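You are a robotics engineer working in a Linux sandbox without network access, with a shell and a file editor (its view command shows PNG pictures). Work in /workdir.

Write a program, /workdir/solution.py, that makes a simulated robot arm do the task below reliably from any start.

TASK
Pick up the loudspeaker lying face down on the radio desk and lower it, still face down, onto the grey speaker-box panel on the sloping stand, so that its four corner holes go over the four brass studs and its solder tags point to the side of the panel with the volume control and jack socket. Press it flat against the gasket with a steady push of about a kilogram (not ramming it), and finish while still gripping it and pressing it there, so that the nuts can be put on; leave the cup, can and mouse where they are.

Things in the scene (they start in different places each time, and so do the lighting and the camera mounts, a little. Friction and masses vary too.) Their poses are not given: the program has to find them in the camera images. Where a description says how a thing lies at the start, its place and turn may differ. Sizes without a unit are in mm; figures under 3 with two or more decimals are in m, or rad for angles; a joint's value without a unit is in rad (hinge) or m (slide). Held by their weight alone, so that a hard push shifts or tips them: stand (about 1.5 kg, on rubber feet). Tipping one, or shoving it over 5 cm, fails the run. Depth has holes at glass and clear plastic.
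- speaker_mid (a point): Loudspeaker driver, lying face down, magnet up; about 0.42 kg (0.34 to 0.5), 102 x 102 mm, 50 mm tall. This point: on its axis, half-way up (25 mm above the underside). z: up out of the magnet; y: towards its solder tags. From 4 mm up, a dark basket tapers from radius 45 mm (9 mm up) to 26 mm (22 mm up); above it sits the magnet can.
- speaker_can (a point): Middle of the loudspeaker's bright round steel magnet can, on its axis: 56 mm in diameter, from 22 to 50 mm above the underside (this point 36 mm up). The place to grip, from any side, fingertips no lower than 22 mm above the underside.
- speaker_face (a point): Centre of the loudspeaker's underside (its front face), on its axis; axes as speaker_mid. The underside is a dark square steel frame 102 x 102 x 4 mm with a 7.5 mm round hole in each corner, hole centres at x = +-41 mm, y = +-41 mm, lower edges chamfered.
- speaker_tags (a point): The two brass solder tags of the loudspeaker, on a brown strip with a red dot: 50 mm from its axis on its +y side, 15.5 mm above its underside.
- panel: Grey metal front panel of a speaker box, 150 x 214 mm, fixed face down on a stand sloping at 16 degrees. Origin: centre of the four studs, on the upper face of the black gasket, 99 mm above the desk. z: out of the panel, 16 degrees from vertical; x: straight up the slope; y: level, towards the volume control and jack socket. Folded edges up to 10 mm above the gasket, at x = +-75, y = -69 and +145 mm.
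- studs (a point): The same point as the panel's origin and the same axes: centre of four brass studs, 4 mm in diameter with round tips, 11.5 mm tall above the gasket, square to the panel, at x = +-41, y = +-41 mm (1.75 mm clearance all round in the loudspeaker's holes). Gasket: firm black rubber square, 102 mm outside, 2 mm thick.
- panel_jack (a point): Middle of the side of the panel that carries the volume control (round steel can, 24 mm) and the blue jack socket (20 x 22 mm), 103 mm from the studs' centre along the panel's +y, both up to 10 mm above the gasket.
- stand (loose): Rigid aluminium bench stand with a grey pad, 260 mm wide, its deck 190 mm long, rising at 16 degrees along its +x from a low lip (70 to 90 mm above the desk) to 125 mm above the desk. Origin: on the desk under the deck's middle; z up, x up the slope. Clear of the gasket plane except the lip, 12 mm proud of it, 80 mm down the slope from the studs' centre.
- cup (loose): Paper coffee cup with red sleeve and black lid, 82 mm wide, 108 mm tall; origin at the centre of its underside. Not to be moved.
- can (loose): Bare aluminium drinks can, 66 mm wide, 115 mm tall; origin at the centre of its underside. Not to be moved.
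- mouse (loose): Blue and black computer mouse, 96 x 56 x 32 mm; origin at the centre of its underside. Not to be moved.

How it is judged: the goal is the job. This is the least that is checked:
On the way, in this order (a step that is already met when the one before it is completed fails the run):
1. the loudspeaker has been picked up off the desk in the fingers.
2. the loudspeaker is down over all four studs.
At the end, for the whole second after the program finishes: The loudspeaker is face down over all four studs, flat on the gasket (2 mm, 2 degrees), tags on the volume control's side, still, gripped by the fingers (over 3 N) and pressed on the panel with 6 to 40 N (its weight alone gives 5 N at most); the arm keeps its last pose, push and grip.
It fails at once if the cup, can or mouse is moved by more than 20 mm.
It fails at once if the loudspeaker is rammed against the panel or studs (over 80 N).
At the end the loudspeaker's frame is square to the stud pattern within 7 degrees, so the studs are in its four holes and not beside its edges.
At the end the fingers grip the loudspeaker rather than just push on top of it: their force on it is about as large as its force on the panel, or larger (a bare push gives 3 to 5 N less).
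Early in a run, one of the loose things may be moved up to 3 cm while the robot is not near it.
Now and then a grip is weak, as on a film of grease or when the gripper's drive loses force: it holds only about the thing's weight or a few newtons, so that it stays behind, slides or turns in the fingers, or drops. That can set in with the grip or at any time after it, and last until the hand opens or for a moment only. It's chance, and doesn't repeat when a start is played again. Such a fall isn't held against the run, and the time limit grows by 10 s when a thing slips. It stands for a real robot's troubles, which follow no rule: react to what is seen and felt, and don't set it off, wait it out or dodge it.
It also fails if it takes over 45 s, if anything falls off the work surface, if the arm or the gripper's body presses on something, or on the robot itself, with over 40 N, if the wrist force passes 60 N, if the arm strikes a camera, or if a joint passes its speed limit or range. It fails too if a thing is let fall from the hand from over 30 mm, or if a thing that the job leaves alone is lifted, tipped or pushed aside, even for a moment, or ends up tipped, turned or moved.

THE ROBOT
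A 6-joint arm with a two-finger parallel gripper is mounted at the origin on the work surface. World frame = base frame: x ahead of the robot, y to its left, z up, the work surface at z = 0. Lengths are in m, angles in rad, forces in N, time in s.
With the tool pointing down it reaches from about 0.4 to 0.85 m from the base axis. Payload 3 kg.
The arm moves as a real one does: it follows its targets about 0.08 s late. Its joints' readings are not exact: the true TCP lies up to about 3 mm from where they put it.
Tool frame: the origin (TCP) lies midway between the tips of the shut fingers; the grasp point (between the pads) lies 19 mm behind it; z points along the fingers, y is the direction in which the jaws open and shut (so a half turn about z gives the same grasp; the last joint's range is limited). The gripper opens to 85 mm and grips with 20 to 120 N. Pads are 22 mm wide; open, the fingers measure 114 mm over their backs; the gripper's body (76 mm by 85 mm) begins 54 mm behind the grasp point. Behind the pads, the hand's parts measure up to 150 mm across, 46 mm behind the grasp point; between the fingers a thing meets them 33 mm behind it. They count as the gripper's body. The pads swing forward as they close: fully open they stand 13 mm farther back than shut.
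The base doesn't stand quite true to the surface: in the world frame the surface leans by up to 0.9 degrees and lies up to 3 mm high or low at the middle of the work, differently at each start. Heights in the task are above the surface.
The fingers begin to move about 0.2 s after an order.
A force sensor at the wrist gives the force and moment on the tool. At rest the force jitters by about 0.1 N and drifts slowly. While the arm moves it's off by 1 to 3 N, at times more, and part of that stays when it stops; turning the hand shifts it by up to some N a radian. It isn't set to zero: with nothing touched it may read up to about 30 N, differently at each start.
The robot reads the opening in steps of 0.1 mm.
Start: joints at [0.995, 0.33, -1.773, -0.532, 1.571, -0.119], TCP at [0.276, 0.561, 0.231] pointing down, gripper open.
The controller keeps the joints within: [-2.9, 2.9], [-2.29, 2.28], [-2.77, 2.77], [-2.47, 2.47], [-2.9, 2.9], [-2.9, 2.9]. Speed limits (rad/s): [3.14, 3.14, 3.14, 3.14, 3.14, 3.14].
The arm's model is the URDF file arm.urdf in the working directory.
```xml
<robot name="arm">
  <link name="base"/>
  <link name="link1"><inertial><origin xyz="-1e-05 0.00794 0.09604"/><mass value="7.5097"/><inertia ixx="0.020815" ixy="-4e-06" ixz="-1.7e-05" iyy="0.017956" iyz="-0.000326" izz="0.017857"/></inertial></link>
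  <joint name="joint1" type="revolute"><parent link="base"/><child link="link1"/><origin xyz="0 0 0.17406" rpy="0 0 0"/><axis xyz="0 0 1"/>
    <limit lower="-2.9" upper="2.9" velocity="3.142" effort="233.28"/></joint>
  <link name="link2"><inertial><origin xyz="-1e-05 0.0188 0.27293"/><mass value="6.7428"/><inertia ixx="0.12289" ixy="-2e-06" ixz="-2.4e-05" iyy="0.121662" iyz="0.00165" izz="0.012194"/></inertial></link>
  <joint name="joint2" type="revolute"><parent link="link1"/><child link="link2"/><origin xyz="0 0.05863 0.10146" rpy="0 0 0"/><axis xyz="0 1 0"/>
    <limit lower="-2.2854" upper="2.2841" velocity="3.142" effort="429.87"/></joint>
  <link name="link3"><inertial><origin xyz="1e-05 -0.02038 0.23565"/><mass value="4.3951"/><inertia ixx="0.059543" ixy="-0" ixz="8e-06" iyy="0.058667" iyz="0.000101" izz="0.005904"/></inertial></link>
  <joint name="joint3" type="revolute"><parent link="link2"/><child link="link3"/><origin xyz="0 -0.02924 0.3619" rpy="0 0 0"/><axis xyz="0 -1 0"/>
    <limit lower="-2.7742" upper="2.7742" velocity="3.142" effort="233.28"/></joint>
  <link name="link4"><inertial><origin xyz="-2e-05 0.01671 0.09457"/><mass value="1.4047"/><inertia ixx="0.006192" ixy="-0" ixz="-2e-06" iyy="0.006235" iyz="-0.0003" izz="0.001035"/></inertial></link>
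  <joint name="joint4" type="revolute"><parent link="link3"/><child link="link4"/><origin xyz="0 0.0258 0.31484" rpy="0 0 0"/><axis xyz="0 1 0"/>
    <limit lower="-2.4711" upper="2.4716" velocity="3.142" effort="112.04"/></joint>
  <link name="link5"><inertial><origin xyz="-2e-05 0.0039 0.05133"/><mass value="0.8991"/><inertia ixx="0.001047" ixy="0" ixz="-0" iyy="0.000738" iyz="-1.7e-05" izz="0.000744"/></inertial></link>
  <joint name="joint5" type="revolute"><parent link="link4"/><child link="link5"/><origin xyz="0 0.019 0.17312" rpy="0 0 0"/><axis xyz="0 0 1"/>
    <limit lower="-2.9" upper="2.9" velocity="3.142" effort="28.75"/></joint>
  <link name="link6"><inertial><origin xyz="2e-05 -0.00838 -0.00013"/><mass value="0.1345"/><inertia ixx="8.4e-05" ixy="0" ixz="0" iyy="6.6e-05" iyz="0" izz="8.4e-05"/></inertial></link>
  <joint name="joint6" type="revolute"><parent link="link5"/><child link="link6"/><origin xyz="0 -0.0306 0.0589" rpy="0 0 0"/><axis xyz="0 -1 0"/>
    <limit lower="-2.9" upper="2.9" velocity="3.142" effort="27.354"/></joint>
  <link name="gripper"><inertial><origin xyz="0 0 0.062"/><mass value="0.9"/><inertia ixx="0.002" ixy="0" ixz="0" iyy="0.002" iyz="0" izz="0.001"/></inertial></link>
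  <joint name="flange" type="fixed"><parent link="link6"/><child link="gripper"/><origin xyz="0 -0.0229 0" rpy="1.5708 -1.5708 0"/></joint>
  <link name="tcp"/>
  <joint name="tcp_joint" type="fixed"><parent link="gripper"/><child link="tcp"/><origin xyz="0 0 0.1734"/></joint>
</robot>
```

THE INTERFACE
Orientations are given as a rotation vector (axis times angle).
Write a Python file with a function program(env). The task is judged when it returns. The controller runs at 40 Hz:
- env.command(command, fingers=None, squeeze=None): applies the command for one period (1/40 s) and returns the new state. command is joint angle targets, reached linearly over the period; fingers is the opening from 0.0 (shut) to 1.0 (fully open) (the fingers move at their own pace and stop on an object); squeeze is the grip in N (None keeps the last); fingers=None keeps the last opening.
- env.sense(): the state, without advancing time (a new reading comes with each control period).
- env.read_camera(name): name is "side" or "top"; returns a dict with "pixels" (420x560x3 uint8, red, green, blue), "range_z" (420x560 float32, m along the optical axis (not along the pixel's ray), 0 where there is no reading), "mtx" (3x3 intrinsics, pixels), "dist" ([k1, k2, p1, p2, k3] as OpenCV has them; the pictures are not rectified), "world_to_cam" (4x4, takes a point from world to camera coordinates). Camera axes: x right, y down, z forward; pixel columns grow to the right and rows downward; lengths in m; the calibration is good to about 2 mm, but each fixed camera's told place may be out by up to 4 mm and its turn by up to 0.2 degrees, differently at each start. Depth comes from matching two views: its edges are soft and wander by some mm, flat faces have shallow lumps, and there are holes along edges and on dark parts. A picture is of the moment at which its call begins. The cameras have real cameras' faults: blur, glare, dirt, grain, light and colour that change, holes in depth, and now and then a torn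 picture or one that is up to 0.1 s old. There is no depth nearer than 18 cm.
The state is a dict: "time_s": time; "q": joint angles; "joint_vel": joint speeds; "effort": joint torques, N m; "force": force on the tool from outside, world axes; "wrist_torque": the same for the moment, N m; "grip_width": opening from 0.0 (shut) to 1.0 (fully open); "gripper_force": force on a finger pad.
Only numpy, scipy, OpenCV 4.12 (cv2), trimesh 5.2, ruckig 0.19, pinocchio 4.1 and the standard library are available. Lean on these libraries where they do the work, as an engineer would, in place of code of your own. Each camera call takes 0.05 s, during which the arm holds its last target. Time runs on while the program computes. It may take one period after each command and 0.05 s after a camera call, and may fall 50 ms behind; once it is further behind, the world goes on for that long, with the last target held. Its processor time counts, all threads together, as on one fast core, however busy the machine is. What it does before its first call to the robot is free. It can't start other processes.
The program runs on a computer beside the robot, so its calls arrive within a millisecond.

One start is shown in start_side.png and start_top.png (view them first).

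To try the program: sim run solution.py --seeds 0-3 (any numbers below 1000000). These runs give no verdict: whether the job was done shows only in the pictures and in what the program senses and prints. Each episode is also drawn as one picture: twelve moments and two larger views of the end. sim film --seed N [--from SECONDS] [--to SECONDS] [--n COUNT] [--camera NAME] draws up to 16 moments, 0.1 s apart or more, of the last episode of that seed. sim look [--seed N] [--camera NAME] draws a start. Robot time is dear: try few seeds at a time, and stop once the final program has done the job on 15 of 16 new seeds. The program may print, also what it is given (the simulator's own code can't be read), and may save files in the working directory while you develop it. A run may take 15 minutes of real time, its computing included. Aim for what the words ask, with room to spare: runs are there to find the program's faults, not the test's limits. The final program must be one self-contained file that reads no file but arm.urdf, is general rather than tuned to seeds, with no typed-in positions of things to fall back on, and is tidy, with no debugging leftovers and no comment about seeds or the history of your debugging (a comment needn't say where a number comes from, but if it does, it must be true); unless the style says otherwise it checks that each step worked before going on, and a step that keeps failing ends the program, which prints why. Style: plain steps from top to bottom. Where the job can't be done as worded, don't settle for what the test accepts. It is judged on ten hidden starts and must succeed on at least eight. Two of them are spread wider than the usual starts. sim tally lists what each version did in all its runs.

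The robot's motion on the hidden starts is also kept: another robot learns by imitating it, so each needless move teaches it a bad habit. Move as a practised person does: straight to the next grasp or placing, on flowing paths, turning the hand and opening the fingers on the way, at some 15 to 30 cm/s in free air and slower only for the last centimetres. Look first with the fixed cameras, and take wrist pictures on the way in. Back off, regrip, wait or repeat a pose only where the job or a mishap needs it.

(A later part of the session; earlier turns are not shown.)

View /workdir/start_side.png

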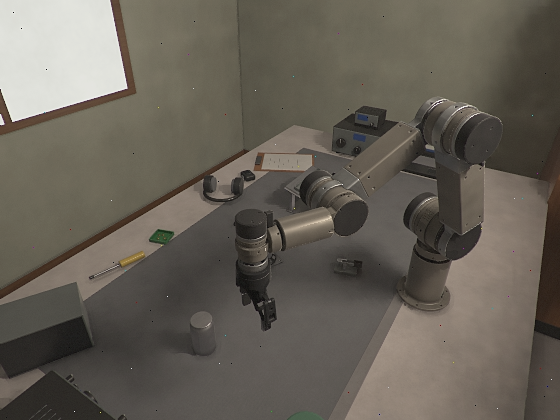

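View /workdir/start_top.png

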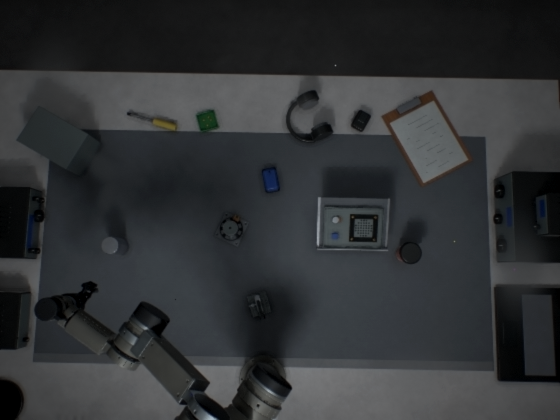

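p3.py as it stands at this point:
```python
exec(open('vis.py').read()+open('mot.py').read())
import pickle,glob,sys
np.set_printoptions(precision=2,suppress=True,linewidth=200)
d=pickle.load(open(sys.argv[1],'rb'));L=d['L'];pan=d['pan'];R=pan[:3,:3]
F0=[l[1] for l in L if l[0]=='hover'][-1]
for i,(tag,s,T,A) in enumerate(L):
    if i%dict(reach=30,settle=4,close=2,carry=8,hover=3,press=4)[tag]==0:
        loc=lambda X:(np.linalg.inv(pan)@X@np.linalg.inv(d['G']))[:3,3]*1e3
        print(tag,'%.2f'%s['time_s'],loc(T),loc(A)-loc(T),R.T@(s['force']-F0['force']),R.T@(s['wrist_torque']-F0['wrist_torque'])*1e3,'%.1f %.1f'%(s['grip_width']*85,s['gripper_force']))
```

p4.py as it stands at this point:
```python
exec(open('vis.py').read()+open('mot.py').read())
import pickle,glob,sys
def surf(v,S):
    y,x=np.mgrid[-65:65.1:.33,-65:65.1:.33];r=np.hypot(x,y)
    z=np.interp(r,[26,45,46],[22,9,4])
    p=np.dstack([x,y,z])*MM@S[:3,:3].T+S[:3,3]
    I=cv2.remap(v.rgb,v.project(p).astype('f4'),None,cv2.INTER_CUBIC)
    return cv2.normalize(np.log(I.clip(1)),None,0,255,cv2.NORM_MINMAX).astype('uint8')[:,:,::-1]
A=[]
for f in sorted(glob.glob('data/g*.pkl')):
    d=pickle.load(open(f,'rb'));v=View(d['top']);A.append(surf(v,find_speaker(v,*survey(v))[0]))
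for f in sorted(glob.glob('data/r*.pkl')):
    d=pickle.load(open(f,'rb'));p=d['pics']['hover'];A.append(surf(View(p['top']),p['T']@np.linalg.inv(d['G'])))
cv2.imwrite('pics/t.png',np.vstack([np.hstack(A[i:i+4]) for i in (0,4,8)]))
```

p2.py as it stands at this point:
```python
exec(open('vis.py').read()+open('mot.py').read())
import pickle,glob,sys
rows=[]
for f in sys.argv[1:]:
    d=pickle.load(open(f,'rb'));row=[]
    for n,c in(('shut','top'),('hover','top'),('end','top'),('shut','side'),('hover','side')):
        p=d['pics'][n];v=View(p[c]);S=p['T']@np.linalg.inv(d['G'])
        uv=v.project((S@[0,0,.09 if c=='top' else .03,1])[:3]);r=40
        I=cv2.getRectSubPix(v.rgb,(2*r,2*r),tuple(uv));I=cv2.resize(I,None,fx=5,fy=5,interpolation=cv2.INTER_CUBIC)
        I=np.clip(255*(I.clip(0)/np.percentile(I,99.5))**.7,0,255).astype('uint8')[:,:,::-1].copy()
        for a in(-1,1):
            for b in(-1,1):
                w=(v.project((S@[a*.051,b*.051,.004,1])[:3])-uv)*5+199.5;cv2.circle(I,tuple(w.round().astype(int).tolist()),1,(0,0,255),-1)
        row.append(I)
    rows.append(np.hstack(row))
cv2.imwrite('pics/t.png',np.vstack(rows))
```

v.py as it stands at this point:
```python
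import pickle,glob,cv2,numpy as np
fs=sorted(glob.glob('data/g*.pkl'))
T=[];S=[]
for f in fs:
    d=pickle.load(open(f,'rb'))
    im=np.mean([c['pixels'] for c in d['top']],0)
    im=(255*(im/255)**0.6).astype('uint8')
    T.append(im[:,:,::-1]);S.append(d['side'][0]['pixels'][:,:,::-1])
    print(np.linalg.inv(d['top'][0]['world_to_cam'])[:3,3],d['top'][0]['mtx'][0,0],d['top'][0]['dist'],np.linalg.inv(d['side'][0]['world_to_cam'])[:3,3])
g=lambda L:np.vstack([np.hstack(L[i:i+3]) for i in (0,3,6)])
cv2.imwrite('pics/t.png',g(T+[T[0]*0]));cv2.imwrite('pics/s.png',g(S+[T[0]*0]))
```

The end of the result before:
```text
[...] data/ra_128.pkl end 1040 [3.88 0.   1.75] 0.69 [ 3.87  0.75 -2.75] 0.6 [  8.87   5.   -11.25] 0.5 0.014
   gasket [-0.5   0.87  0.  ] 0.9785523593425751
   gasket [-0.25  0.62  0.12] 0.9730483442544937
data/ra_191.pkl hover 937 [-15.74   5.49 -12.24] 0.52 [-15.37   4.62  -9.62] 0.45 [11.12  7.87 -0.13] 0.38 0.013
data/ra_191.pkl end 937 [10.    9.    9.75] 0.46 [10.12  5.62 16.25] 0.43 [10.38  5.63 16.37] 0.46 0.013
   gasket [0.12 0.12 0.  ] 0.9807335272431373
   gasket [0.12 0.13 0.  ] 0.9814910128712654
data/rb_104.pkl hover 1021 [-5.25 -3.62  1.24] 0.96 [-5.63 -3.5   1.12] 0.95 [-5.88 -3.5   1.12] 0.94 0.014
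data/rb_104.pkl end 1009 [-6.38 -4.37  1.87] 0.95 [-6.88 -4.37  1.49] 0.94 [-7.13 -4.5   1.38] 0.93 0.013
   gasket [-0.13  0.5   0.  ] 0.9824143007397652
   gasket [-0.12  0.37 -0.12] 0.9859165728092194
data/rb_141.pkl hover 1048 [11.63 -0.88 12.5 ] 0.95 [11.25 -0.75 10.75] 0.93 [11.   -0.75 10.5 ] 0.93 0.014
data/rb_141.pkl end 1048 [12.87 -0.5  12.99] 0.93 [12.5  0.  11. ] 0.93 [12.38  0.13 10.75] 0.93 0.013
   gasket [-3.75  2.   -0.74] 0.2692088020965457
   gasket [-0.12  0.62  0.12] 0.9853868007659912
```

```bash
cd /workdir; cat > p10.py <<'E'
exec(open('vis.py').read()+open('mot.py').read()+open('fit.py').read())
import pickle,glob,sys,time
np.set_printoptions(precision=2,suppress=True,linewidth=200)
A=np.arange;SP=speaker_pattern(.5)
for f in sorted(glob.glob('data/r*.pkl')):
    d=pickle.load(open(f,'rb'));v=View(d['top']);S=d['spk']
    print(f,*best_move(SP.scorer(v,S,in_sight(v,S,SP.xyz,False)),[-2,0,2],[-2,0,2],A(-15,16,3)), np.degrees(np.arctan2(S[1,0],S[0,0])))
    for nm in('open','shut','hover','end'):
        p=d['pics'][nm];v=View(p['side']);S=p['T']@np.linalg.inv(d['G'])
        eye=np.linalg.inv(v.world_to_cam@S)[:3,3]
        seen=in_sight(v,S,SP.xyz,True)
        print('   side',nm,seen.sum(),*best_move(SP.scorer(v,S,seen),A(-15,16,3),A(-15,16,3),A(-15,16,3)))
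E
python p10.py; python p3.py data/rb_141.pkl | grep -E 'settle|close|carry'
```

```text
data/ra_128.pkl [-1.13 -0.37 -0.75] 0.8399017323068808 -0.2640507593194451
   side open 1257 [-15.75   1.62  -7.76] 0.5789970393697499
   side shut 1257 [-11.     4.25  -0.25] 0.5982427557465417
   side hover 1109 [-5.87 -1.25 -2.88] 0.7073294710066832
   side end 1103 [-4.13 -0.88 -0.25] 0.6650079794420527
data/ra_191.pkl [-0.5  -1.38 -0.13] 0.8389394873917381 -139.777337181713
   side open 1850 [ 3.75  6.37 -1.62] 0.6052857768824575
   side shut 1850 [1.88 3.75 1.5 ] 0.44311584311711083
   side hover 1705 [-5.   10.75 -2.  ] 0.38195687628228736
   side end 1697 [-3.37 10.25 -0.13] 0.4285317384156805
data/rb_104.pkl [ 0.25 -0.88  0.62] 0.8355249957832344 -93.42368536789705
   side open 1206 [-8.25  3.25  5.  ] 0.5563649071809067
   side shut 1206 [-7.   -2.12  2.62] 0.643106541150467
   side hover 1100 [-5.5   1.5   0.37] 0.6127857134857599
   side end 1108 [-6.25  1.75  0.75] 0.6554724553650426
data/rb_141.pkl [0.87 0.62 2.  ] 0.7484822230881635 155.57154805398557
   side open 1250 [ 3.74 -3.12 11.  ] 0.6148235652345473
   side shut 1250 [ 3.75 -5.25  8.5 ] 0.5854268846143448
   side hover 1112 [ 6.63  9.13 15.37] 0.441625443886441
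   side end 1110 [ 9.25  6.87 11.12] 0.593207123814242
settle 3.73 [ 137.42 -224.12 -142.44] [-0.01 -0.02  0.03] [1.61 0.44 4.86] [-679.68 -214.81   93.56] 85.0 0.0
settle 3.83 [ 137.42 -224.12 -142.44] [-0.   -0.02  0.01] [1.69 0.44 4.78] [-683.64 -194.9    94.7 ] 85.0 0.0
settle 3.92 [ 137.42 -224.12 -142.44] [ 0.02 -0.02  0.01] [1.69 0.49 4.84] [-666.23 -224.09  101.22] 85.0 0.0
close 4.17 [ 137.42 -224.12 -142.44] [ 0.03 -0.    0.02] [1.67 0.43 4.78] [-680.01 -212.93  104.31] 85.0 0.0
close 4.22 [ 137.42 -224.12 -142.44] [ 0.01 -0.    0.  ] [1.73 0.5  4.75] [-706.44 -219.41   83.8 ] 85.0 0.0
close 4.28 [ 137.42 -224.12 -142.44] [ 0.03 -0.04  0.04] [1.66 0.44 4.74] [-693.84 -202.21  104.56] 85.0 0.0
close 4.33 [ 137.42 -224.12 -142.44] [ 0.02 -0.02  0.03] [1.66 0.41 4.74] [-678.99 -221.48   91.06] 85.0 0.0
close 4.38 [ 137.42 -224.12 -142.44] [ 0.07 -0.    0.04] [1.64 0.48 4.68] [-680.02 -214.53  103.23] 82.6 0.0
close 4.42 [ 137.42 -224.12 -142.44] [ 0.   -0.02  0.02] [1.63 0.38 4.9 ] [-695.02 -213.35   84.06] 76.2 0.0
close 4.47 [ 137.42 -224.12 -142.44] [0.03 0.01 0.02] [1.68 0.5  4.84] [-691.43 -217.17   89.2 ] 69.4 0.0
close 4.53 [ 137.42 -224.12 -142.44] [ 0.01 -0.02 -0.  ] [1.79 0.49 4.77] [-689.78 -220.94   81.46] 62.4 0.0
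close 4.58 [ 137.42 -224.12 -142.44] [0.17 0.03 0.07] [ 4.63  8.64 18.97] [ 620.29 -212.09 -336.83] 55.1 15.1
close 4.62 [ 137.42 -224.12 -142.44] [0.79 0.18 0.31] [2.12 0.63 7.3 ] [-605.86 -122.63   98.17] 54.1 63.9
close 4.67 [ 137.42 -224.12 -142.44] [0.79 0.18 0.33] [2.2  0.53 7.45] [-614.15 -140.18   72.96] 54.1 64.0
close 4.72 [ 137.42 -224.12 -142.44] [0.77 0.2  0.32] [2.22 0.6  7.44] [-600.94 -148.61   72.9 ] 54.1 64.0
close 4.78 [ 137.42 -224.12 -142.44] [0.75 0.18 0.31] [2.35 0.66 7.34] [-612.98 -147.95   75.41] 54.1 64.0
close 4.83 [ 137.42 -224.12 -142.44] [0.77 0.18 0.32] [2.16 0.66 7.32] [-606.07 -136.5    90.02] 54.1 64.0
close 4.88 [ 137.42 -224.12 -142.44] [0.75 0.19 0.31] [2.27 0.55 7.36] [-614.41 -150.6    57.75] 54.1 64.0
close 4.92 [ 137.42 -224.12 -142.44] [0.74 0.23 0.31] [2.2  0.58 7.46] [-598.   -139.99   72.71] 54.1 64.0
close 4.97 [ 137.42 -224.12 -142.44] [0.76 0.19 0.31] [2.15 0.58 7.39] [-611.09 -146.12   93.41] 54.1 64.0
close 5.03 [ 137.42 -224.12 -142.44] [0.78 0.19 0.32] [2.32 0.53 7.41] [-604.27 -146.27   76.95] 54.1 64.0
carry 5.42 [ 137.72 -224.12 -141.43] [ 0.49  0.18 -0.69] [2.2  0.65 7.39] [-604.97 -164.23   75.86] 54.1 64.0
carry 5.62 [ 140.03 -224.12 -133.36] [-2.65  0.38 -7.32] [-0.56  0.64 -1.05] [-694.11 -190.05   94.55] 54.1 64.0
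carry 5.83 [ 145.72 -224.09 -113.5 ] [-1.23  0.25 -9.68] [ 0.08  0.68 -0.44] [-686.46 -233.09  101.77] 54.1 64.0
carry 6.03 [ 154.61 -223.87  -82.08] [ -2.63  -0.55 -13.42] [ 0.3   0.94 -0.04] [-678.24 -261.33  108.29] 54.1 64.0
carry 6.22 [ 164.79 -222.85  -44.17] [ -7.04  -0.5  -17.17] [-0.09  0.58 -0.36] [-719.31 -230.48  110.  ] 54.1 64.0
carry 6.42 [ 172.77 -219.52   -7.44] [ -5.46  -1.66 -15.87] [ 0.42  0.27 -0.23] [-758.67 -234.66  133.7 ] 54.1 64.0
carry 6.62 [ 174.06 -210.93   21.74] [ -0.62  -4.43 -11.58] [-0.64 -0.48 -0.59] [-747.13  -77.45  100.48] 54.1 64.0
carry 6.83 [ 164.03 -192.6    42.29] [  5.13 -10.73  -7.67] [ 0.98  0.94 -0.73] [-691.45   29.17   68.3 ] 54.1 64.1
carry 7.03 [ 139.1  -159.67   59.59] [ 11.5  -20.53  -7.3 ] [ 0.99  0.54 -0.43] [-642.55   49.44   36.86] 54.1 64.1
carry 7.22 [ 102.46 -115.49   75.2 ] [ 16.21 -21.9   -6.45] [0.71 0.68 0.16] [-326.    153.97   -7.24] 54.1 64.1
carry 7.42 [ 63.22 -70.44  86.11] [ 16.64 -20.52  -4.56] [-0.29 -1.28 -0.24] [-200.71  186.08  -26.54] 54.1 64.1
carry 7.62 [ 31.54 -35.06  89.82] [ 12.83 -15.15  -1.75] [0.   0.35 0.46] [-25.68 137.64 -41.33] 54.1 64.1
carry 7.83 [ 13.15 -14.74  85.56] [ 9.18 -8.86  4.29] [-0.5  -0.14  1.6 ] [ 29.16  54.5  -17.06] 54.1 64.1
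carry 8.03 [ 4.51 -5.08 74.91] [ 6.32 -4.97  7.26] [-0.21  0.4   0.5 ] [39.72 40.31 -7.33] 54.1 64.1
carry 8.22 [ 1.2  -1.35 60.71] [ 4.77 -2.99  8.23] [-0.32 -0.02  0.14] [15.9  24.18 -8.67] 54.1 64.1
carry 8.43 [ 0.22 -0.25 46.21] [ 4.17 -2.17  7.89] [ 0.63 -0.05 -0.23] [  5.75   4.55 -16.89] 54.1 64.1
carry 8.62 [ 0.02 -0.03 34.19] [ 3.49 -1.58  6.47] [-0.01 -0.09 -0.36] [ -5.61  -9.35 -18.82] 54.1 64.1
carry 8.82 [ 0.   -0.   26.31] [ 2.08 -1.44  3.63] [ 0.15 -0.1  -0.19] [11.05  8.03  2.65] 54.1 64.1
carry 9.03 [ 0.  -0.  22.7] [ 0.19 -0.46  1.08] [-0.19 -0.05 -0.2 ] [ 12.46 -13.46 -16.29] 54.1 64.1
carry 9.22 [ 0. -0. 22.] [-0.39 -0.14 -0.06] [ 0.04  0.02 -0.38] [ -0.32  -6.86 -10.73] 54.1 64.1
```

```bash
cd /workdir; sed -i "s/(('shut','top'),('hover','top'),('end','top'),('shut','side'),('hover','side'))/(('open','top'),('shut','top'),('open','side'),('shut','side'))/" p2.py; python p2.py data/rb_141.pkl data/rb_104.pkl
```

View /workdir/pics/t.png

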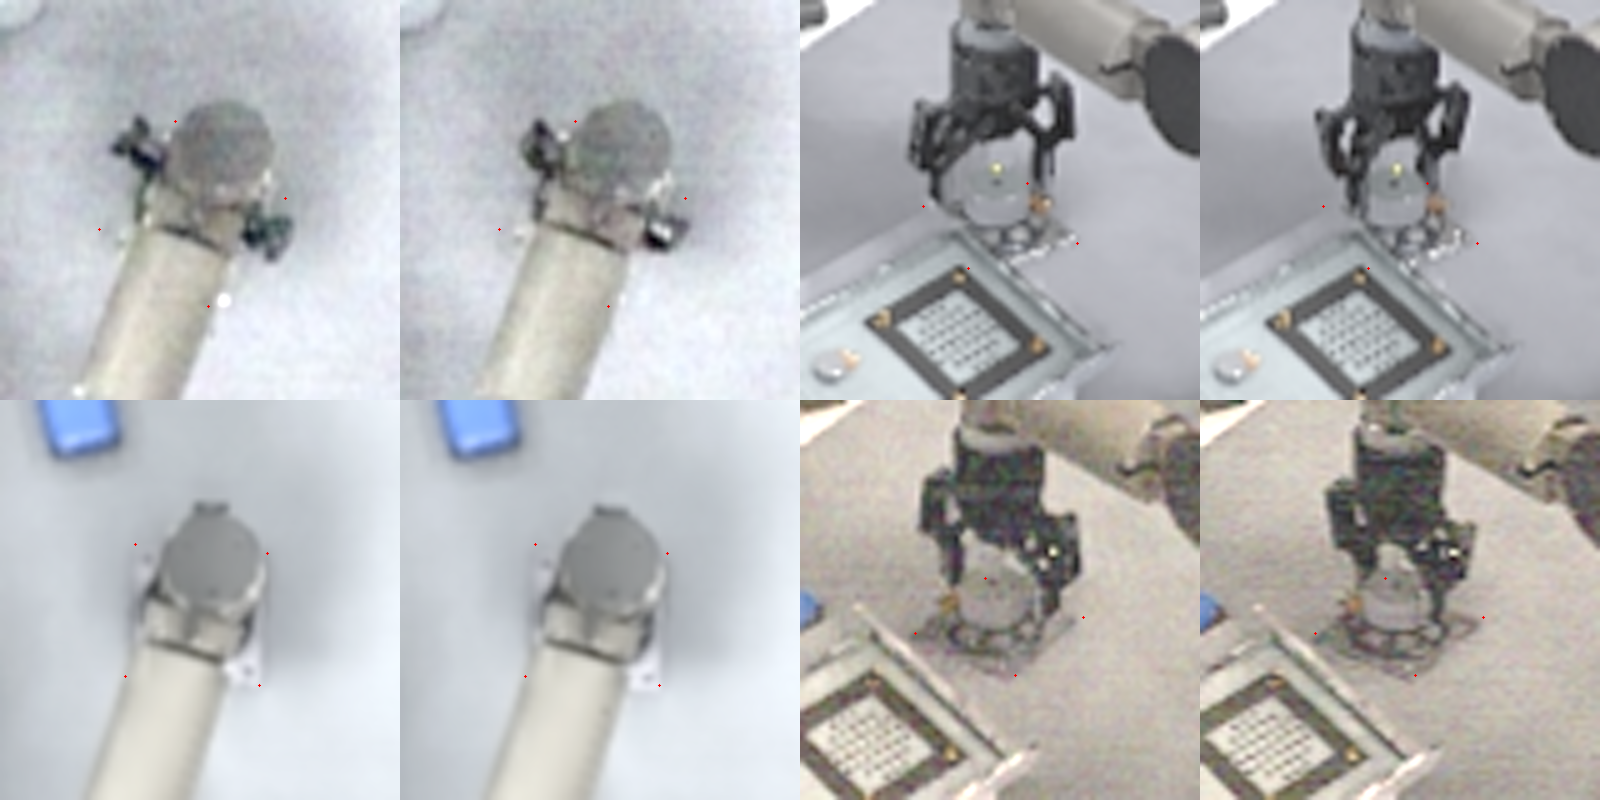

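```bash
cd /workdir; cat > solution.py <<'E'
"""Put the loudspeaker over the panel's four studs and hold it pressed on the gasket.

The top camera finds the loudspeaker and the gasket. Its calibration is worse than the
studs' clearance, so the held loudspeaker is measured again by the same camera just above
the studs, where that error cancels. The wrist force guides the last millimetres.
"""
import cv2
import numpy as np
import pinocchio as pin
from ruckig import InputParameter, Ruckig, Trajectory
from scipy.interpolate import BSpline
from scipy.spatial.transform import Rotation
from scipy.special import ndtr

cv2.setNumThreads(1)

DT = 1 / 40
MM = 1e-3
WORK_MIDDLE = (0.58, 0.0, 0.0)  # middle of the arm's reach, where the desk is level with the base

# The parts
SLOPE = np.radians(16)
GASKET_HEIGHT = 99 * MM
STUD_HEIGHT = 11.5 * MM
CAN_TOP = 50 * MM
CAN_WIDTH = 56 * MM

# The hand
FULL_OPENING = 85 * MM
FLANGE_TO_TCP = 173.4 * MM
GRIP_HEIGHT = 24.5 * MM  # TCP above the loudspeaker's face
SQUEEZE = 45.0

# The motion
SPEED = 0.28
JOINT_SPEED = 1.8
HOVER = 25 * MM  # face above the gasket while it is measured in the hand
PUSH = 10.0
HEIGHT_DOUBT = 4 * MM  # how well the gasket's height is known
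ATTEMPTS = 4


class Mishap(Exception):
    """A step did not work."""


# ---------------------------------------------------------------- geometry

def pose(xyz=(0, 0, 0), rotvec=(0, 0, 0)):
    T = np.eye(4)
    T[:3, :3] = pin.exp3(np.asarray(rotvec, float))
    T[:3, 3] = xyz
    return T


def above(T, height):
    return T @ pose((0, 0, height))


def turned(T, angle):
    return T @ pose(rotvec=(0, 0, angle))


def local(frame, T):
    return np.linalg.inv(frame) @ T


def yaw_of(T):
    return np.arctan2(-T[0, 1], T[1, 1])


def ease(u):
    u = np.clip(u, 0, 1)
    return u * u * (3 - 2 * u)


def beyond(value, band):
    return value - np.clip(value, -band, band)


# ---------------------------------------------------------------- vision

class View:
    """One picture from the top camera, or the median of three."""

    def __init__(self, shots):
        self.shots = shots
        self.world_to_cam = shots[0]["world_to_cam"]
        self.projection = shots[0]["mtx"] @ self.world_to_cam[:3]
        self.eye = np.linalg.inv(self.world_to_cam)[:3, 3]
        frames = [s["pixels"] * np.float32(120 / s["pixels"][::4, ::4].mean()) for s in shots]
        a, b, c = frames if len(frames) == 3 else frames * 3
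        self.rgb = np.maximum(np.minimum(a, b), np.minimum(np.maximum(a, b), c))
        self.fine_grey = cv2.resize(cv2.cvtColor(self.rgb, cv2.COLOR_RGB2GRAY), None, fx=2, fy=2,
                                    interpolation=cv2.INTER_CUBIC)

    def points(self):
        """Each pixel's place in the world, NaN where it has no depth."""
        depth = np.array([s["range_z"] for s in self.shots])
        count = (depth > 0).sum(0, dtype=np.float32)
        z = depth.sum(0) / np.where(count > 0, count, np.float32("nan"))
        v, u = np.indices(z.shape, np.float32)
        back = np.c_[np.linalg.inv(self.projection[:, :3]), self.eye]
        return cv2.transform(np.dstack([u * z, v * z, z]), back)

    def pixels_of(self, poses, xyz):
        """Columns and rows of the points xyz of a thing, for each of its poses."""
        c = (self.projection @ poses).astype(np.float32) @ np.c_[xyz, np.ones(len(xyz))].T.astype(np.float32)
        return c[:, 0] / c[:, 2], c[:, 1] / c[:, 2]

    def onto(self, plane, point):
        """Where the line of sight through the point meets the plane, in the plane's frame."""
        eye, point = (np.linalg.solve(plane, [*p, 1])[:3] for p in (self.eye, point))
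        return eye + (point - eye) * eye[2] / (eye[2] - point[2])


class Pattern:
    """Patches of light and dark on a thing, each correlated with the picture on its own,
    so that shadows, glare and hidden parts do little harm."""

    def __init__(self, patches):
        xyz, shade, self.weight = zip(*patches)
        self.xyz, self.shade = np.concatenate(xyz) * MM, np.concatenate(shade)
        self.member = np.repeat(np.eye(len(patches), dtype=np.float32), [len(s) for s in shade], 0)

    def fit(self, view, guess, *ranges, seen=slice(None)):
        """The best pose near the guess, and its correlation. The ranges list the moves to
        try: x and y (mm), then turns about z, x and y (degrees)."""
        member, xyz, shade = self.member[seen], self.xyz[seen], self.shade[seen]
        count = member.sum(0).clip(1)
        share = count / self.member.sum(0)
        weight = self.weight * share * (share > 0.5)
        shade = shade - member @ (shade @ member / count)
        shade = (shade / (member @ np.sqrt(shade ** 2 @ member + 1e-9))).astype(np.float32)

        def best_of(moves):
            full = np.pad(moves, ((0, 0), (0, 5 - moves.shape[1])))
            poses = np.tile(np.eye(4), (len(moves), 1, 1))
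            poses[:, :3, :3] = Rotation.from_rotvec(full[:, [3, 4, 2]], degrees=True).as_matrix()
            poses[:, :2, 3] = full[:, :2] * MM
            u, v = view.pixels_of(guess @ poses, xyz)
            grey = cv2.remap(view.fine_grey, 2 * u + 0.5, 2 * v + 0.5, cv2.INTER_LINEAR)
            grey -= (grey @ member / count) @ member.T
            match = (grey * shade) @ member / np.sqrt(grey * grey @ member + count)
            score = match @ weight / max(weight.sum(), 1e-9)
            best = score.argmax()
            return moves[best], guess @ poses[best], score[best]

        def grid(axes):
            return np.stack(np.meshgrid(*axes), -1).reshape(-1, len(axes)).astype(float)

        move, found, score = best_of(grid(ranges))
        near = grid([(-1, 0, 1)] * len(ranges))
        for step in (1, 1, 0.5, 0.5, 0.25, 0.25, 0.12):
            move, found, score = best_of(move + step * near)
        return found, score


def span(limit, step):
    return np.arange(-limit, limit + 1e-6, step)


def edge(mm):
    """A step from dark to light at 0, blurred as the camera blurs it."""
    return ndtr(mm / 2.2)


def speaker_pattern():
    """The dark basket with its eight pale windows, the corner holes and the dot on the can."""
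    x, y = (a.ravel() for a in np.meshgrid(span(48, 2), span(48, 2)))
    r, angle = np.hypot(x, y), np.arctan2(y, x)
    z = np.interp(r, [26, 45, 46], [22, 9, 4])
    off = (angle + np.pi / 8) % (np.pi / 4) - np.pi / 8
    window = edge(8 - abs(r * np.sin(off))) * edge(r * np.cos(off) - 29) * edge(39.5 - r * np.cos(off))
    shade = edge(r - 44.5) + 0.8 * window
    basket = (r > 31) & (r < 50) & ~((y > 24) & (abs(x) < 17))  # less the part under the tags
    sectors = [basket & (np.cos(angle - k * np.pi / 8) > np.cos(np.pi / 8)) for k in range(16)]
    patches = [(np.c_[x, y, z][m], shade[m], 1) for m in sectors if m.sum() > 60]

    x, y = (a.ravel() for a in np.meshgrid(span(7.5, 1.5), span(7.5, 1.5)))
    r = np.hypot(x, y)
    spots = [((i, j, 3), 7, 0.7) for i in (-41, 41) for j in (-41, 41)] + [((0, 0, 50), 9, 2)]
    patches += [(np.c_[x, y, 0 * x][r < size] + at, edge(r[r < size] - 3), weight) for at, size, weight in spots]
    return Pattern(patches)


def gasket_pattern():
    """The four black sides of the gasket on the grey panel."""
    across, along = (a.ravel() for a in np.meshgrid(np.arange(33, 58, 1.5), span(7.5, 3)))
    shade = edge(across - 51) + 0.85 * edge(34.5 - across)
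    patches = []
    for side in range(4):
        R = pose(rotvec=(0, 0, side * np.pi / 2))[:3, :3]
        for middle in (-41, -24, -8, 8, 24, 41):
            corner = abs(middle) > 35
            m = across > (46 if corner else 0)
            patches.append((np.c_[across, along + middle, 0 * along][m] @ R.T, shade[m], 0.5 if corner else 1))
    return Pattern(patches)


SPEAKER = speaker_pattern()
GASKET = gasket_pattern()


def in_sight(view, speaker, held):
    """Which points of the loudspeaker's pattern its can and, if held, the hand leave visible."""
    eye, xyz = np.linalg.solve(speaker, [*view.eye, 1])[:3], SPEAKER.xyz

    def sight_line_at(z):
        x, y, _ = (xyz + (eye - xyz) * (z - xyz[:, 2:]) / (eye[2] - xyz[:, 2:])).T
        return abs(x), np.hypot(x, y)

    seen = (sight_line_at(CAN_TOP)[1] > 0.031) | (xyz[:, 2] > CAN_TOP - MM)
    if held:
        for z, finger_half_width in ((0.03, 0.015), (0.05, 0.015), (0.07, 0.023), (0.09, 0.023)):
            seen &= sight_line_at(z)[0] > finger_half_width
        for z in (0.096, 0.15, 0.2, 0.25):
            seen &= sight_line_at(z)[1] > 0.043
    return seen


def fit_plane(points):
    """a, b, c of z = a x + b y + c, ignoring outliers."""
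    A, keep = np.c_[points[:, :2], np.ones(len(points))], slice(None)
    for _ in range(4):
        plane = np.linalg.lstsq(A[keep], points[keep, 2], rcond=None)[0]
        miss = points[:, 2] - A @ plane
        keep = abs(miss) < 2.5 * miss[keep].std()
    return plane


def disc(pixels):
    return cv2.getStructuringElement(cv2.MORPH_ELLIPSE, (pixels, pixels))


class Scene:
    """The desk and what stands on it, from one view."""

    def __init__(self, view, desk=None):
        self.view, self.points = view, view.points()
        x, y, z = cv2.split(self.points)
        reach = np.hypot(x, y)
        within = (reach > 0.3) & (reach < 1.0) & (x > 0.1)
        a, b, c = fit_plane(self.points[within & (abs(z) < 0.03)][::13])
        # Depth gives the desk's lean well but its height poorly.
        self.desk = pose(WORK_MIDDLE, (b, -a, 0)) if desk is None else desk
        height = np.where(within, z - (a * x + b * y + c), 0).astype(np.float32)
        self.height = cv2.medianBlur(height, 5)

    def panel_through(self, point, yaw):
        x, y, _ = self.view.onto(above(self.desk, GASKET_HEIGHT), point)
        return self.desk @ pose((x, y, GASKET_HEIGHT), (0, 0, yaw)) @ pose(rotvec=(0, -SLOPE, 0))

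    def panel_near(self, panel, search_mm):
        found, _ = GASKET.fit(self.view, panel, span(search_mm, 4), span(search_mm, 4), (0,))
        for _ in range(2):
            found = self.panel_through(found[:3, 3], yaw_of(local(self.desk, found)))
            found, score = GASKET.fit(self.view, found, span(2, 2), span(2, 2), span(4, 2))
        return found, score

    def find_panel(self):
        """The gasket on the wide slope of the stand, or None."""
        deck = ((self.height > 0.055) & (self.height < 0.145)).astype(np.uint8)
        count, labels = cv2.connectedComponents(cv2.morphologyEx(deck, cv2.MORPH_OPEN, disc(31)))
        for label in range(1, count):
            points = self.points[(labels == label) & np.isfinite(self.points[..., 2])]
            a, b, _ = fit_plane(points)
            if abs(np.arctan(np.hypot(a, b)) - SLOPE) < 0.12:
                middle = self.panel_through(points.mean(0), np.arctan2(b, a))
                panel, score = self.panel_near(middle @ pose((-8 * MM, -38 * MM, 0)), 28)
                if score > 0.85:
                    return panel
        return None

    def tags_strength(self, speaker):
        """How orange the picture is where the tags should be."""
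        x, y = (a.ravel() for a in np.meshgrid(span(9, 3), 50 + span(6, 3)))
        u, v = self.view.pixels_of(speaker[None], np.c_[x, y, 0 * x + 15.5] * MM)
        red, _, blue = cv2.remap(self.view.rgb, u, v, cv2.INTER_LINEAR)[0].mean(0)
        return (red - blue) / (red + blue + 1)

    def speaker_at(self, top, top_height, panel):
        """Fit the loudspeaker under a can top. Off the desk it may lie aslant."""
        if abs(top_height - CAN_TOP) < 10 * MM:
            guess = self.desk @ pose(self.view.onto(above(self.desk, CAN_TOP), top))
        else:
            level = above(self.desk, top_height)
            guess = level @ pose(self.view.onto(level, top))
            if top_height > GASKET_HEIGHT:
                guess[:3, :3] = panel[:3, :3]
            guess = above(guess, -CAN_TOP)

        def fit(guess, *ranges):
            return SPEAKER.fit(self.view, guess, *ranges, seen=in_sight(self.view, guess, held=False))

        guess, _ = fit(guess, span(6, 3), span(6, 3), span(22.5, 7.5))
        turns = [turned(guess, k * np.pi / 4) for k in range(8)]
        orange = np.array([self.tags_strength(T) for T in turns])
        if orange.max() - np.median(orange) < 0.04:
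            return None, 0
        guess = turns[orange.argmax()]
        if abs(top_height - CAN_TOP) < 10 * MM:
            return fit(guess, (0,), (0,), span(4, 2))
        guess, _ = fit(guess, span(9, 3), span(9, 3), (0,), span(12, 4), span(12, 4))
        return fit(guess, (0,), (0,), span(4, 2), (0,), (0,))

    def find_speaker(self, panel, near=None):
        """The loudspeaker, lying face down, or None."""
        bumps = cv2.morphologyEx(self.height, cv2.MORPH_TOPHAT, np.ones((25, 25), np.uint8))
        tops = ((bumps > 0.026) & (self.height < 0.2)).astype(np.uint8)
        count, labels, stats, _ = cv2.connectedComponentsWithStats(cv2.morphologyEx(tops, cv2.MORPH_OPEN, disc(9)))
        best, best_score = None, 0.55
        for label in range(1, count):
            blob = labels == label
            if stats[label, cv2.CC_STAT_AREA] > 600 or np.median(bumps[blob]) > 0.085:
                continue
            blob &= bumps > np.percentile(bumps[blob], 80) - 0.012
            top = np.nanmean(self.points[blob], 0)
            if near is None or np.linalg.norm(top[:2] - near[:2, 3]) < 0.05:
                speaker, score = self.speaker_at(top, np.median(self.height[blob]), panel)
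                if score > best_score:
                    best, best_score = speaker, score
        return best


# ---------------------------------------------------------------- the arm

MODEL = pin.buildModelFromUrdf("arm.urdf")
DATA = MODEL.createData()
TCP = MODEL.getFrameId("tcp")

# A joint that reverses sticks until its servo has wound through the friction. A fading lead
# on the target, of this size (rad) and time constant (s), does most of that at once.
FRICTION_LEAD = np.array([4.2, 4.6, 4.6, 3.5, 2.4, 1.8]) * 1e-3
FRICTION_FADE = 0.25


def forward(q):
    pin.framesForwardKinematics(MODEL, DATA, q)
    return DATA.oMf[TCP].homogeneous.copy()


def inverse(T, q):
    for _ in range(30):
        now = forward(q)
        error = np.r_[T[:3, 3] - now[:3, 3], pin.log3(T[:3, :3] @ now[:3, :3].T)]
        if abs(error).max() < 1e-6:
            return q
        J = pin.computeFrameJacobian(MODEL, DATA, q, TCP, pin.LOCAL_WORLD_ALIGNED)
        q = q + np.linalg.solve(J.T @ J + 1e-6 * np.eye(6), J.T @ error)
    raise Mishap("the pose is out of reach")


def hand_over(speaker):
    return speaker @ pose((0, 0, GRIP_HEIGHT), (np.pi, 0, 0))


def wrist_angle(hand):
    """Roughly the last joint's angle for a hand that points down, within half a turn of 0."""
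    return (np.arctan2(hand[1, 3], hand[0, 3]) - yaw_of(hand) + np.pi) % (2 * np.pi) - np.pi


class Robot:
    def __init__(self, env):
        self.env = env
        self.state = env.sense()
        self.target = self.state["q"].copy()
        self.wound = np.zeros(6)

    @property
    def hand(self):
        return forward(self.state["q"])

    @property
    def opening(self):
        return self.state["grip_width"] * FULL_OPENING

    @property
    def holding(self):
        return abs(self.opening - CAN_WIDTH) < 6 * MM

    def look(self, pictures=3):
        return View([self.env.read_camera("top") for _ in range(pictures)])

    def step(self, hand=None, **fingers):
        """One control period towards the pose, or staying on the last one."""
        if hand is not None:
            q = inverse(hand, self.target)
            if (q < MODEL.lowerPositionLimit + 0.02).any() or (q > MODEL.upperPositionLimit - 0.02).any():
                raise Mishap("a joint is at the end of its range")
            self.target = q
        lead = FRICTION_LEAD * np.tanh((self.target - self.state["q"]) / 3e-4) - self.wound
        self.wound += lead * DT / FRICTION_FADE
        self.state = self.env.command(self.target + lead, **fingers)

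    def wait(self, seconds, **fingers):
        for _ in range(round(seconds / DT)):
            self.step(**fingers)

    def freeze(self):
        """Make the present joint angles the target, so that the servos stop winding."""
        self.target = self.state["q"].copy()
        self.state = self.env.command(self.target)

    def plan(self, via, goal, arrival=0.04):
        """Hand poses, one a period, on a smooth curve drawn by the via points. The hand turns
        over the middle of the way, and slows towards the arrival speed at the end."""
        start = forward(self.target)
        corners = np.array([start[:3, 3], *via, goal[:3, 3]])
        degree = min(3, len(corners) - 1)
        knots = np.r_[[0] * degree, np.linspace(0, 1, len(corners) - degree + 1), [1] * degree]
        curve = BSpline(knots, corners, degree)
        u = np.linspace(0, 1, 200)
        length = np.r_[0, np.cumsum(np.linalg.norm(np.diff(curve(u), axis=0), axis=1) + 1e-9)]

        # The turn about the hand's own axis goes the way round that the last joint allows.
        change = local(start, goal)[:3, :3]
        spin = np.arctan2(change[1, 0] - change[0, 1], change[0, 0] + change[1, 1])
        swing = np.arctan2(goal[1, 3], goal[0, 3]) - np.arctan2(start[1, 3], start[0, 3])
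        spin += 2 * np.pi * np.round((wrist_angle(goal) - self.target[5] - swing - spin) / (2 * np.pi))
        tilt = pin.log3(change @ pose(rotvec=(0, 0, -spin))[:3, :3])
        turn = ease((length / length[-1] - 0.08) / 0.8)

        # Time along the curve at full speed; ruckig adds the speeding up and slowing down.
        allowed = np.minimum(SPEED, arrival + 3.5 * (length[-1] - length[1:]))
        turning = np.diff(turn) * (max(abs(spin), abs(spin + swing)) + np.linalg.norm(tilt))
        pace = np.linalg.norm([np.diff(length) / allowed, turning / JOINT_SPEED], 4, axis=0)
        clock = np.r_[0, np.cumsum(pace)]
        request, profile = InputParameter(1), Trajectory(1)
        request.target_position = [clock[-1]]
        request.max_velocity, request.max_acceleration, request.max_jerk = [1], [3.5], [25]
        Ruckig(1).calculate(request, profile)
        ticks = [profile.at_time(t)[0][0] for t in np.arange(DT, profile.duration + DT, DT)]

        path = []
        for xyz, w in zip(curve(np.interp(ticks, clock, u)), np.interp(ticks, clock, turn)):
            hand = turned(start @ pose(rotvec=w * tilt), w * spin)
            hand[:3, 3] = xyz
            path.append(hand)
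        return path

    def brake(self, path):
        """Come to rest along the start of the path."""
        for index in np.cumsum(np.linspace(0.9, 0, 9)).clip(1, len(path)) - 1:
            a, b = (pin.SE3(path[i]) for i in (int(index), int(np.ceil(index))))
            self.step(pin.SE3.Interpolate(a, b, index % 1).homogeneous)

    def follow(self, path, carrying=False, guarded=False):
        """Run the path. Returns False if it was guarded and the hand met something."""
        forces = [self.state["force"]]
        for i, hand in enumerate(path):
            if carrying and not self.holding:
                self.brake(path[i:])
                raise Mishap("the loudspeaker slipped out of the fingers")
            self.step(hand)
            forces.append(self.state["force"])
            near_end = np.linalg.norm(hand[:3, 3] - path[-1][:3, 3]) < 0.035
            if guarded and near_end and (forces[-1] - np.median(forces[-12:], 0)) @ -hand[:3, 2] > 7:
                self.step(above(self.hand, -2 * MM))
                return False
        return True


def bend(path, goal):
    """The same path, led smoothly over to a new goal."""
    shift, turn = goal[:3, 3] - path[-1][:3, 3], pin.log3(goal[:3, :3] @ path[-1][:3, :3].T)
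    bent = []
    for hand, w in zip(path, ease(np.linspace(0, 1.7, len(path)))):
        bent.append(pose(hand[:3, 3] + w * shift, w * turn) @ pose(-hand[:3, 3]) @ hand)
    return bent


# ---------------------------------------------------------------- feeling the way onto the studs

class Fitting:
    """The held loudspeaker over the panel, moved by what the wrist feels."""

    def __init__(self, robot, panel, grasp):
        self.robot, self.panel, self.grasp = robot, panel, grasp
        self.zero = np.zeros(6)
        self.aim_here()

    @property
    def face(self):
        """The loudspeaker's face in the panel's frame."""
        return local(self.panel, self.robot.hand @ np.linalg.inv(self.grasp))

    @property
    def height(self):
        return self.face[2, 3]

    def aim_here(self):
        aim = local(self.panel, forward(self.robot.target) @ np.linalg.inv(self.grasp))
        self.xyz, self.rotvec = aim[:3, 3], pin.log3(aim[:3, :3])

    def reading(self):
        return np.r_[self.robot.state["force"], self.robot.state["wrist_torque"]]

    def tare(self, periods):
        readings = []
        for _ in range(periods):
            self.robot.step()
            readings.append(self.reading())
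        self.zero = np.mean(readings, 0)

    def contact(self):
        """Force and moment from the panel about the face's centre, in the panel's axes."""
        force, moment = (self.reading() - self.zero).reshape(2, 3) @ self.panel[:3, :3]
        return force, moment + np.cross((0, 0, FLANGE_TO_TCP + GRIP_HEIGHT), force)

    def measure(self):
        """Correct the grasp by where the camera sees the loudspeaker."""
        view, expected = self.robot.look(), self.panel @ self.face
        seen = in_sight(view, expected, held=True)
        found, score = SPEAKER.fit(view, expected, span(15, 3), span(15, 3), span(16, 4), seen=seen)
        if score < 0.65:
            raise Mishap("the loudspeaker cannot be made out in the hand")
        self.grasp = local(found, self.robot.hand)
        self.aim_here()

    def move_to(self, height):
        """Go square over the studs. Returns False if something is met first."""
        hand = above(self.panel, height) @ self.grasp
        free = self.robot.follow(self.robot.plan([], hand), carrying=True, guarded=True)
        self.aim_here()
        return free

    def step(self, push, slide=None, level=False):
        """One period of going down until pushed back, while yielding sideways (or sliding
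        as told) and, if asked, rocking flat."""
        if not self.robot.holding:
            raise Mishap("the loudspeaker slipped out of the fingers")
        force, moment = self.contact()
        if force[2] < 2:
            self.xyz[2] -= DT * np.interp(self.xyz[2], [1 * MM, 5 * MM], [5 * MM, 14 * MM])
        else:
            self.xyz[2] -= DT * np.clip((push - force[2]) * 0.45 * MM, -8 * MM, 4 * MM)
        if slide is None:
            slide = np.clip(beyond(force[:2], 0.8) * 1.2 * MM, -6 * MM, 6 * MM)
        self.xyz[:2] += DT * slide
        self.rotvec[2] += DT * np.clip(beyond(moment[2], 0.05) * 0.15, -0.04, 0.04)
        if level and force[2] > 3:
            self.rotvec[:2] += DT * np.clip(beyond(moment[:2], 0.015 * force[2]) * 0.1, -0.04, 0.04)
        self.robot.step(self.panel @ pose(self.xyz, self.rotvec) @ self.grasp)
        return force, moment

    def lower(self):
        """Go down until the loudspeaker rests on something. Returns False if the fingers
        slide down its can instead."""
        heights = []
        for _ in range(round(6 / DT)):
            force, _ = self.step(PUSH, level=self.height < HEIGHT_DOUBT)
            if self.height < -HEIGHT_DOUBT - MM:
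                return False
            heights = heights + [self.height] if force[2] > 0.6 * PUSH else []
            if len(heights) > 12 and heights[-13] - heights[-1] < 0.3 * MM:
                return True
        return False

    def feel_for_holes(self):
        """Slide lightly on the studs' tips, to where the camera puts the holes and then round
        that place. Returns True once it drops, or the studs hold it sideways."""
        start, top = self.xyz[:2].copy(), self.height
        for t in np.arange(0, 5, DT):
            radius = 4.5 * MM * np.sqrt(max(t - 0.5, 0) / 4.5)
            angle = radius / (0.28 * MM)
            place = start * (1 - ease(t / 0.5)) + radius * np.array([np.cos(angle), np.sin(angle)])
            force, _ = self.step(0.5 * PUSH, slide=np.clip((place - self.xyz[:2]) / DT, -15 * MM, 15 * MM))
            if self.height < top - 2 * MM or np.hypot(*force[:2]) > 4 + 0.7 * force[2]:
                return True
        return False

    def regrip(self):
        """Let the loudspeaker settle on the panel, and take hold of it afresh."""
        robot = self.robot
        robot.wait(0.45, fingers=0.88)
        face = pose((*self.face[:2, 3], 5 * MM), (0, 0, yaw_of(self.face)))
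        upright = self.grasp.copy()
        upright[2, 3] = GRIP_HEIGHT
        robot.follow(robot.plan([], self.panel @ face @ upright))
        self.tare(4)
        shut_fingers(robot)
        self.grasp = above(np.eye(4), 5 * MM) @ upright
        self.aim_here()

    def press(self):
        """Rock flat and settle on a steady push. Returns False if it does not hold."""
        steady = 0
        for t in np.arange(0, 4, DT):
            force, moment = self.step(PUSH, level=True)
            flat = abs(moment[:2]).max() < 0.036 * force[2]  # the push centres inside the gasket
            steady = steady + 1 if abs(force[2] - PUSH) < 2 and flat else 0
            if self.height < -HEIGHT_DOUBT - MM:
                return False
            if steady >= 4:
                return True
        return False


# ---------------------------------------------------------------- the job

def shut_fingers(robot):
    """Close gently onto the can, then squeeze."""
    for opening in np.arange(robot.opening, CAN_WIDTH - 6 * MM, -70 * MM * DT):
        robot.step(fingers=opening / FULL_OPENING, squeeze=SQUEEZE)
    robot.step(fingers=0.0)
    for _ in range(round(0.6 / DT)):
        if robot.state["gripper_force"] > 0.8 * SQUEEZE:
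            break
        robot.step()
    if not robot.holding:
        raise Mishap("the fingers missed the magnet can")


def choose_grasp(robot, speaker, panel):
    """The hand's pose in the loudspeaker's frame. The jaws end up level across the slope, which
    leaves the upper half in the camera's sight; of the two ways round, take the less turning."""
    def cost(grasp):
        pick, place = wrist_angle(speaker @ grasp), wrist_angle(panel @ grasp)
        near_limit = max(abs(pick), abs(place)) > 2.5
        return 0.5 * abs(pick - robot.target[5]) + abs(place - pick) + 10 * near_limit
    return min((hand_over(turned(np.eye(4), angle)) for angle in (0, np.pi)), key=cost)


def pick_up(robot, desk, speaker, panel):
    """Reach for the can, glancing on the way in case it has been moved, and grip it."""
    grasp = choose_grasp(robot, speaker, panel)
    clear = max(0.19 - speaker[2, 3], 0.09)
    path = robot.plan([(above(speaker, h) @ grasp)[:3, 3] for h in (clear, 0.5 * clear)], speaker @ grasp)
    far = sum(np.linalg.norm(hand[:2, 3] - speaker[:2, 3]) > 0.19 for hand in path)
    if far > 12:
        robot.follow(path[:far])
        path = path[far:]
        now = Scene(robot.look(1), desk).find_speaker(panel, near=speaker)
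        if now is not None and np.linalg.norm(now[:2, 3] - speaker[:2, 3]) > 2.5 * MM:
            path = bend(path, now @ grasp)
    if not robot.follow(path, guarded=True):
        raise Mishap("the fingers met something on the way down")
    shut_fingers(robot)
    return grasp


def carry(robot, panel, grasp):
    """Lift the loudspeaker clear of the things on the desk and bring it above the studs."""
    here = robot.hand[:3, 3]
    rise = max(0.205 - here[2], 0.0)
    via = [here + (0, 0, 0.6 * rise), here + (0, 0, rise)] if rise > 0.01 else []
    via += [(above(panel, h) @ grasp)[:3, 3] for h in (0.095, 0.06)]
    robot.follow(robot.plan(via, above(panel, HOVER) @ grasp), carrying=True, guarded=True)


def fit_on_studs(robot, panel, grasp):
    """Line the loudspeaker up, lower it over the studs and press it on the gasket."""
    fitting = Fitting(robot, panel, grasp)
    fitting.tare(5)
    fitting.measure()
    if fitting.height > HOVER - 3 * MM:
        fitting.move_to(STUD_HEIGHT + HEIGHT_DOUBT)

    for _ in range(3):
        gripped = fitting.lower() and robot.state["gripper_force"] > 0.5 * SQUEEZE
        if gripped and fitting.height > HEIGHT_DOUBT:
            print("Stopped short of the gasket; feeling for the holes.")
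            fitting.grasp = above(np.eye(4), fitting.height - STUD_HEIGHT) @ fitting.grasp
            fitting.measure()
            if not fitting.feel_for_holes():
                raise Mishap("the holes did not find the studs")
            gripped = fitting.lower() and fitting.height < HEIGHT_DOUBT
        if gripped and fitting.press():
            robot.freeze()
            robot.wait(0.15)
            fitting.measure()
            return fitting
        print("The loudspeaker has shifted in the fingers; taking hold afresh.")
        fitting.regrip()
    raise Mishap("the push does not hold steady")


def step_aside(robot):
    """Rise and swing out of the camera's way, letting go unless the loudspeaker is held."""
    if not robot.holding:
        robot.wait(0.1, fingers=1.0)
    hand = robot.hand
    goal = pose((*hand[:2, 3], 0.23), (0, 0, yaw_of(hand))) @ pose(rotvec=(0, np.pi, 0))
    via = [above(hand, -0.06)[:3, 3], goal[:3, 3]] if hand[2, 3] < 0.18 else []
    goal = pose(rotvec=(0, 0, np.copysign(0.36, hand[1, 3]))) @ goal
    robot.follow(robot.plan(via, goal, arrival=SPEED))
    robot.wait(0.1)


def program(env):
    robot = Robot(env)
    desk = panel = grasp = None
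    for _ in range(ATTEMPTS):
        try:
            # 1. Find the panel and the loudspeaker.
            scene = Scene(robot.look(), desk)
            desk, found = scene.desk, scene.find_panel()
            panel = panel if found is None else found
            if panel is None:
                raise Mishap("the panel is not to be seen")

            # 2. Grip the loudspeaker, and see whether the stand is still where it was.
            if not robot.holding:
                speaker = scene.find_speaker(panel)
                if speaker is None:
                    raise Mishap("no loudspeaker is to be seen lying face down")
                grasp = pick_up(robot, desk, speaker, panel)
                found = Scene(robot.look(1), desk).find_panel()
                if found is not None and np.linalg.norm(found[:3, 3] - panel[:3, 3]) > 1 * MM:
                    panel = found

            # 3. Carry it to the panel.
            carry(robot, panel, grasp)

            # 4. Lower it over the studs and press.
            fitting = fit_on_studs(robot, panel, grasp)
            print(f"Done: the loudspeaker is held on the gasket with {fitting.contact()[0][2]:.1f} N.")
            return
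        except Mishap as mishap:
            print(f"Mishap: {mishap}.")
            step_aside(robot)
    print(f"Giving up after {ATTEMPTS} attempts.")
E
cat > t1.py <<'E'
from solution import *
import pickle,glob,time
np.set_printoptions(precision=2,suppress=True,linewidth=200)
for f in sorted(glob.glob('data/g*.pkl')):
    d=pickle.load(open(f,'rb'))
    for sh in (d['top'][:3],d['top'][4:5]):
        t=[time.time()];s=Scene(View(sh));t+=[time.time()];p=s.find_panel();t+=[time.time()];k=s.find_speaker(p);t+=[time.time()];s.find_speaker(p,k);t+=[time.time()]
        o=np.array([s.tags_strength(turned(k,i*np.pi/4)) for i in range(8)])
        print(f,p[:3,3]*1e3,np.degrees(yaw_of(p)).round(1),k[:3,3]*1e3,np.degrees(yaw_of(k)).round(1),np.diff(t)*1e3,(o.max()-np.median(o)).round(2))
for q in ([0.995, 0.33, -1.773, -0.532, 1.571, -0.119],[0.2, 0.33, -1.773, -0.532, 1.571, 1.],[-0.5, 0.33, -1.773, -0.532, 1.571, -2]):
    print(q[5],wrist_angle(forward(np.array(q))))
E
OMP_NUM_THREADS=1 python t1.py
```

```text
data/g0_15102.pkl [500.4  210.85 100.85] -13.8 [ 658.37 -129.13   -1.12] -1.2 [40.96 31.3  43.53 18.98] 0.12
data/g0_15102.pkl [500.39 210.86 100.9 ] -13.8 [ 658.23 -129.09   -1.18] -1.1 [16.55 27.88 58.04 20.65] 0.14
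data/g1_27713.pkl [ 610.09 -282.12   98.85] 2.6 [568.18 248.64   0.35] 146.0 [18.85 27.31 45.55 18.9 ] 0.19
data/g1_27713.pkl [ 610.09 -282.05   99.11] 2.5 [568.14 248.6    0.13] 146.1 [ 8.86 27.41 37.41 18.56] 0.19
data/g2_27810.pkl [535.24 176.53  98.93] -12.1 [ 602.16 -104.67    0.09] -92.8 [10.96 26.83 37.24 19.62] 0.18
data/g2_27810.pkl [535.31 176.52  98.91] -12.2 [ 602.2  -104.69    0.11] -92.8 [ 7.91 27.66 69.14 21.8 ] 0.18
data/g3_27843.pkl [473.51  85.14  99.39] -11.8 [ 604.85 -141.9    -1.38] 157.6 [ 11.41  27.57 227.27  21.71] 0.2
data/g3_27843.pkl [473.5   85.19  99.47] -11.8 [ 604.82 -141.91   -1.34] 157.6 [  8.81  28.15 187.95  21.03] 0.2
data/g4_27871.pkl [ 609.15 -175.87   98.13] 12.9 [606.89 192.83   0.19] -139.9 [12.63 27.08 47.52 20.35] 0.22
Traceback (most recent call last):
  File "/workdir/t1.py", line 7, in <module>
    t=[time.time()];s=Scene(View(sh));t+=[time.time()];p=s.find_panel();t+=[time.time()];k=s.find_speaker(p);t+=[time.time()];s.find_speaker(p,k);t+=[time.time()]
                                                                                           ~~~~~~~~~~~~~~^^^
  File "/workdir/solution.py", line 320, in find_speaker
    speaker, score = self.speaker_at(top, np.median(self.height[blob]), panel)
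                     ~~~~~~~~~~~~~~~^^^^^^^^^^^^^^^^^^^^^^^^^^^^^^^^^^^^^^^^^^
  File "/workdir/solution.py", line 290, in speaker_at
    guess[:3, :3] = panel[:3, :3]
                    ~~~~~^^^^^^^^
TypeError: 'NoneType' object is not subscriptable
```

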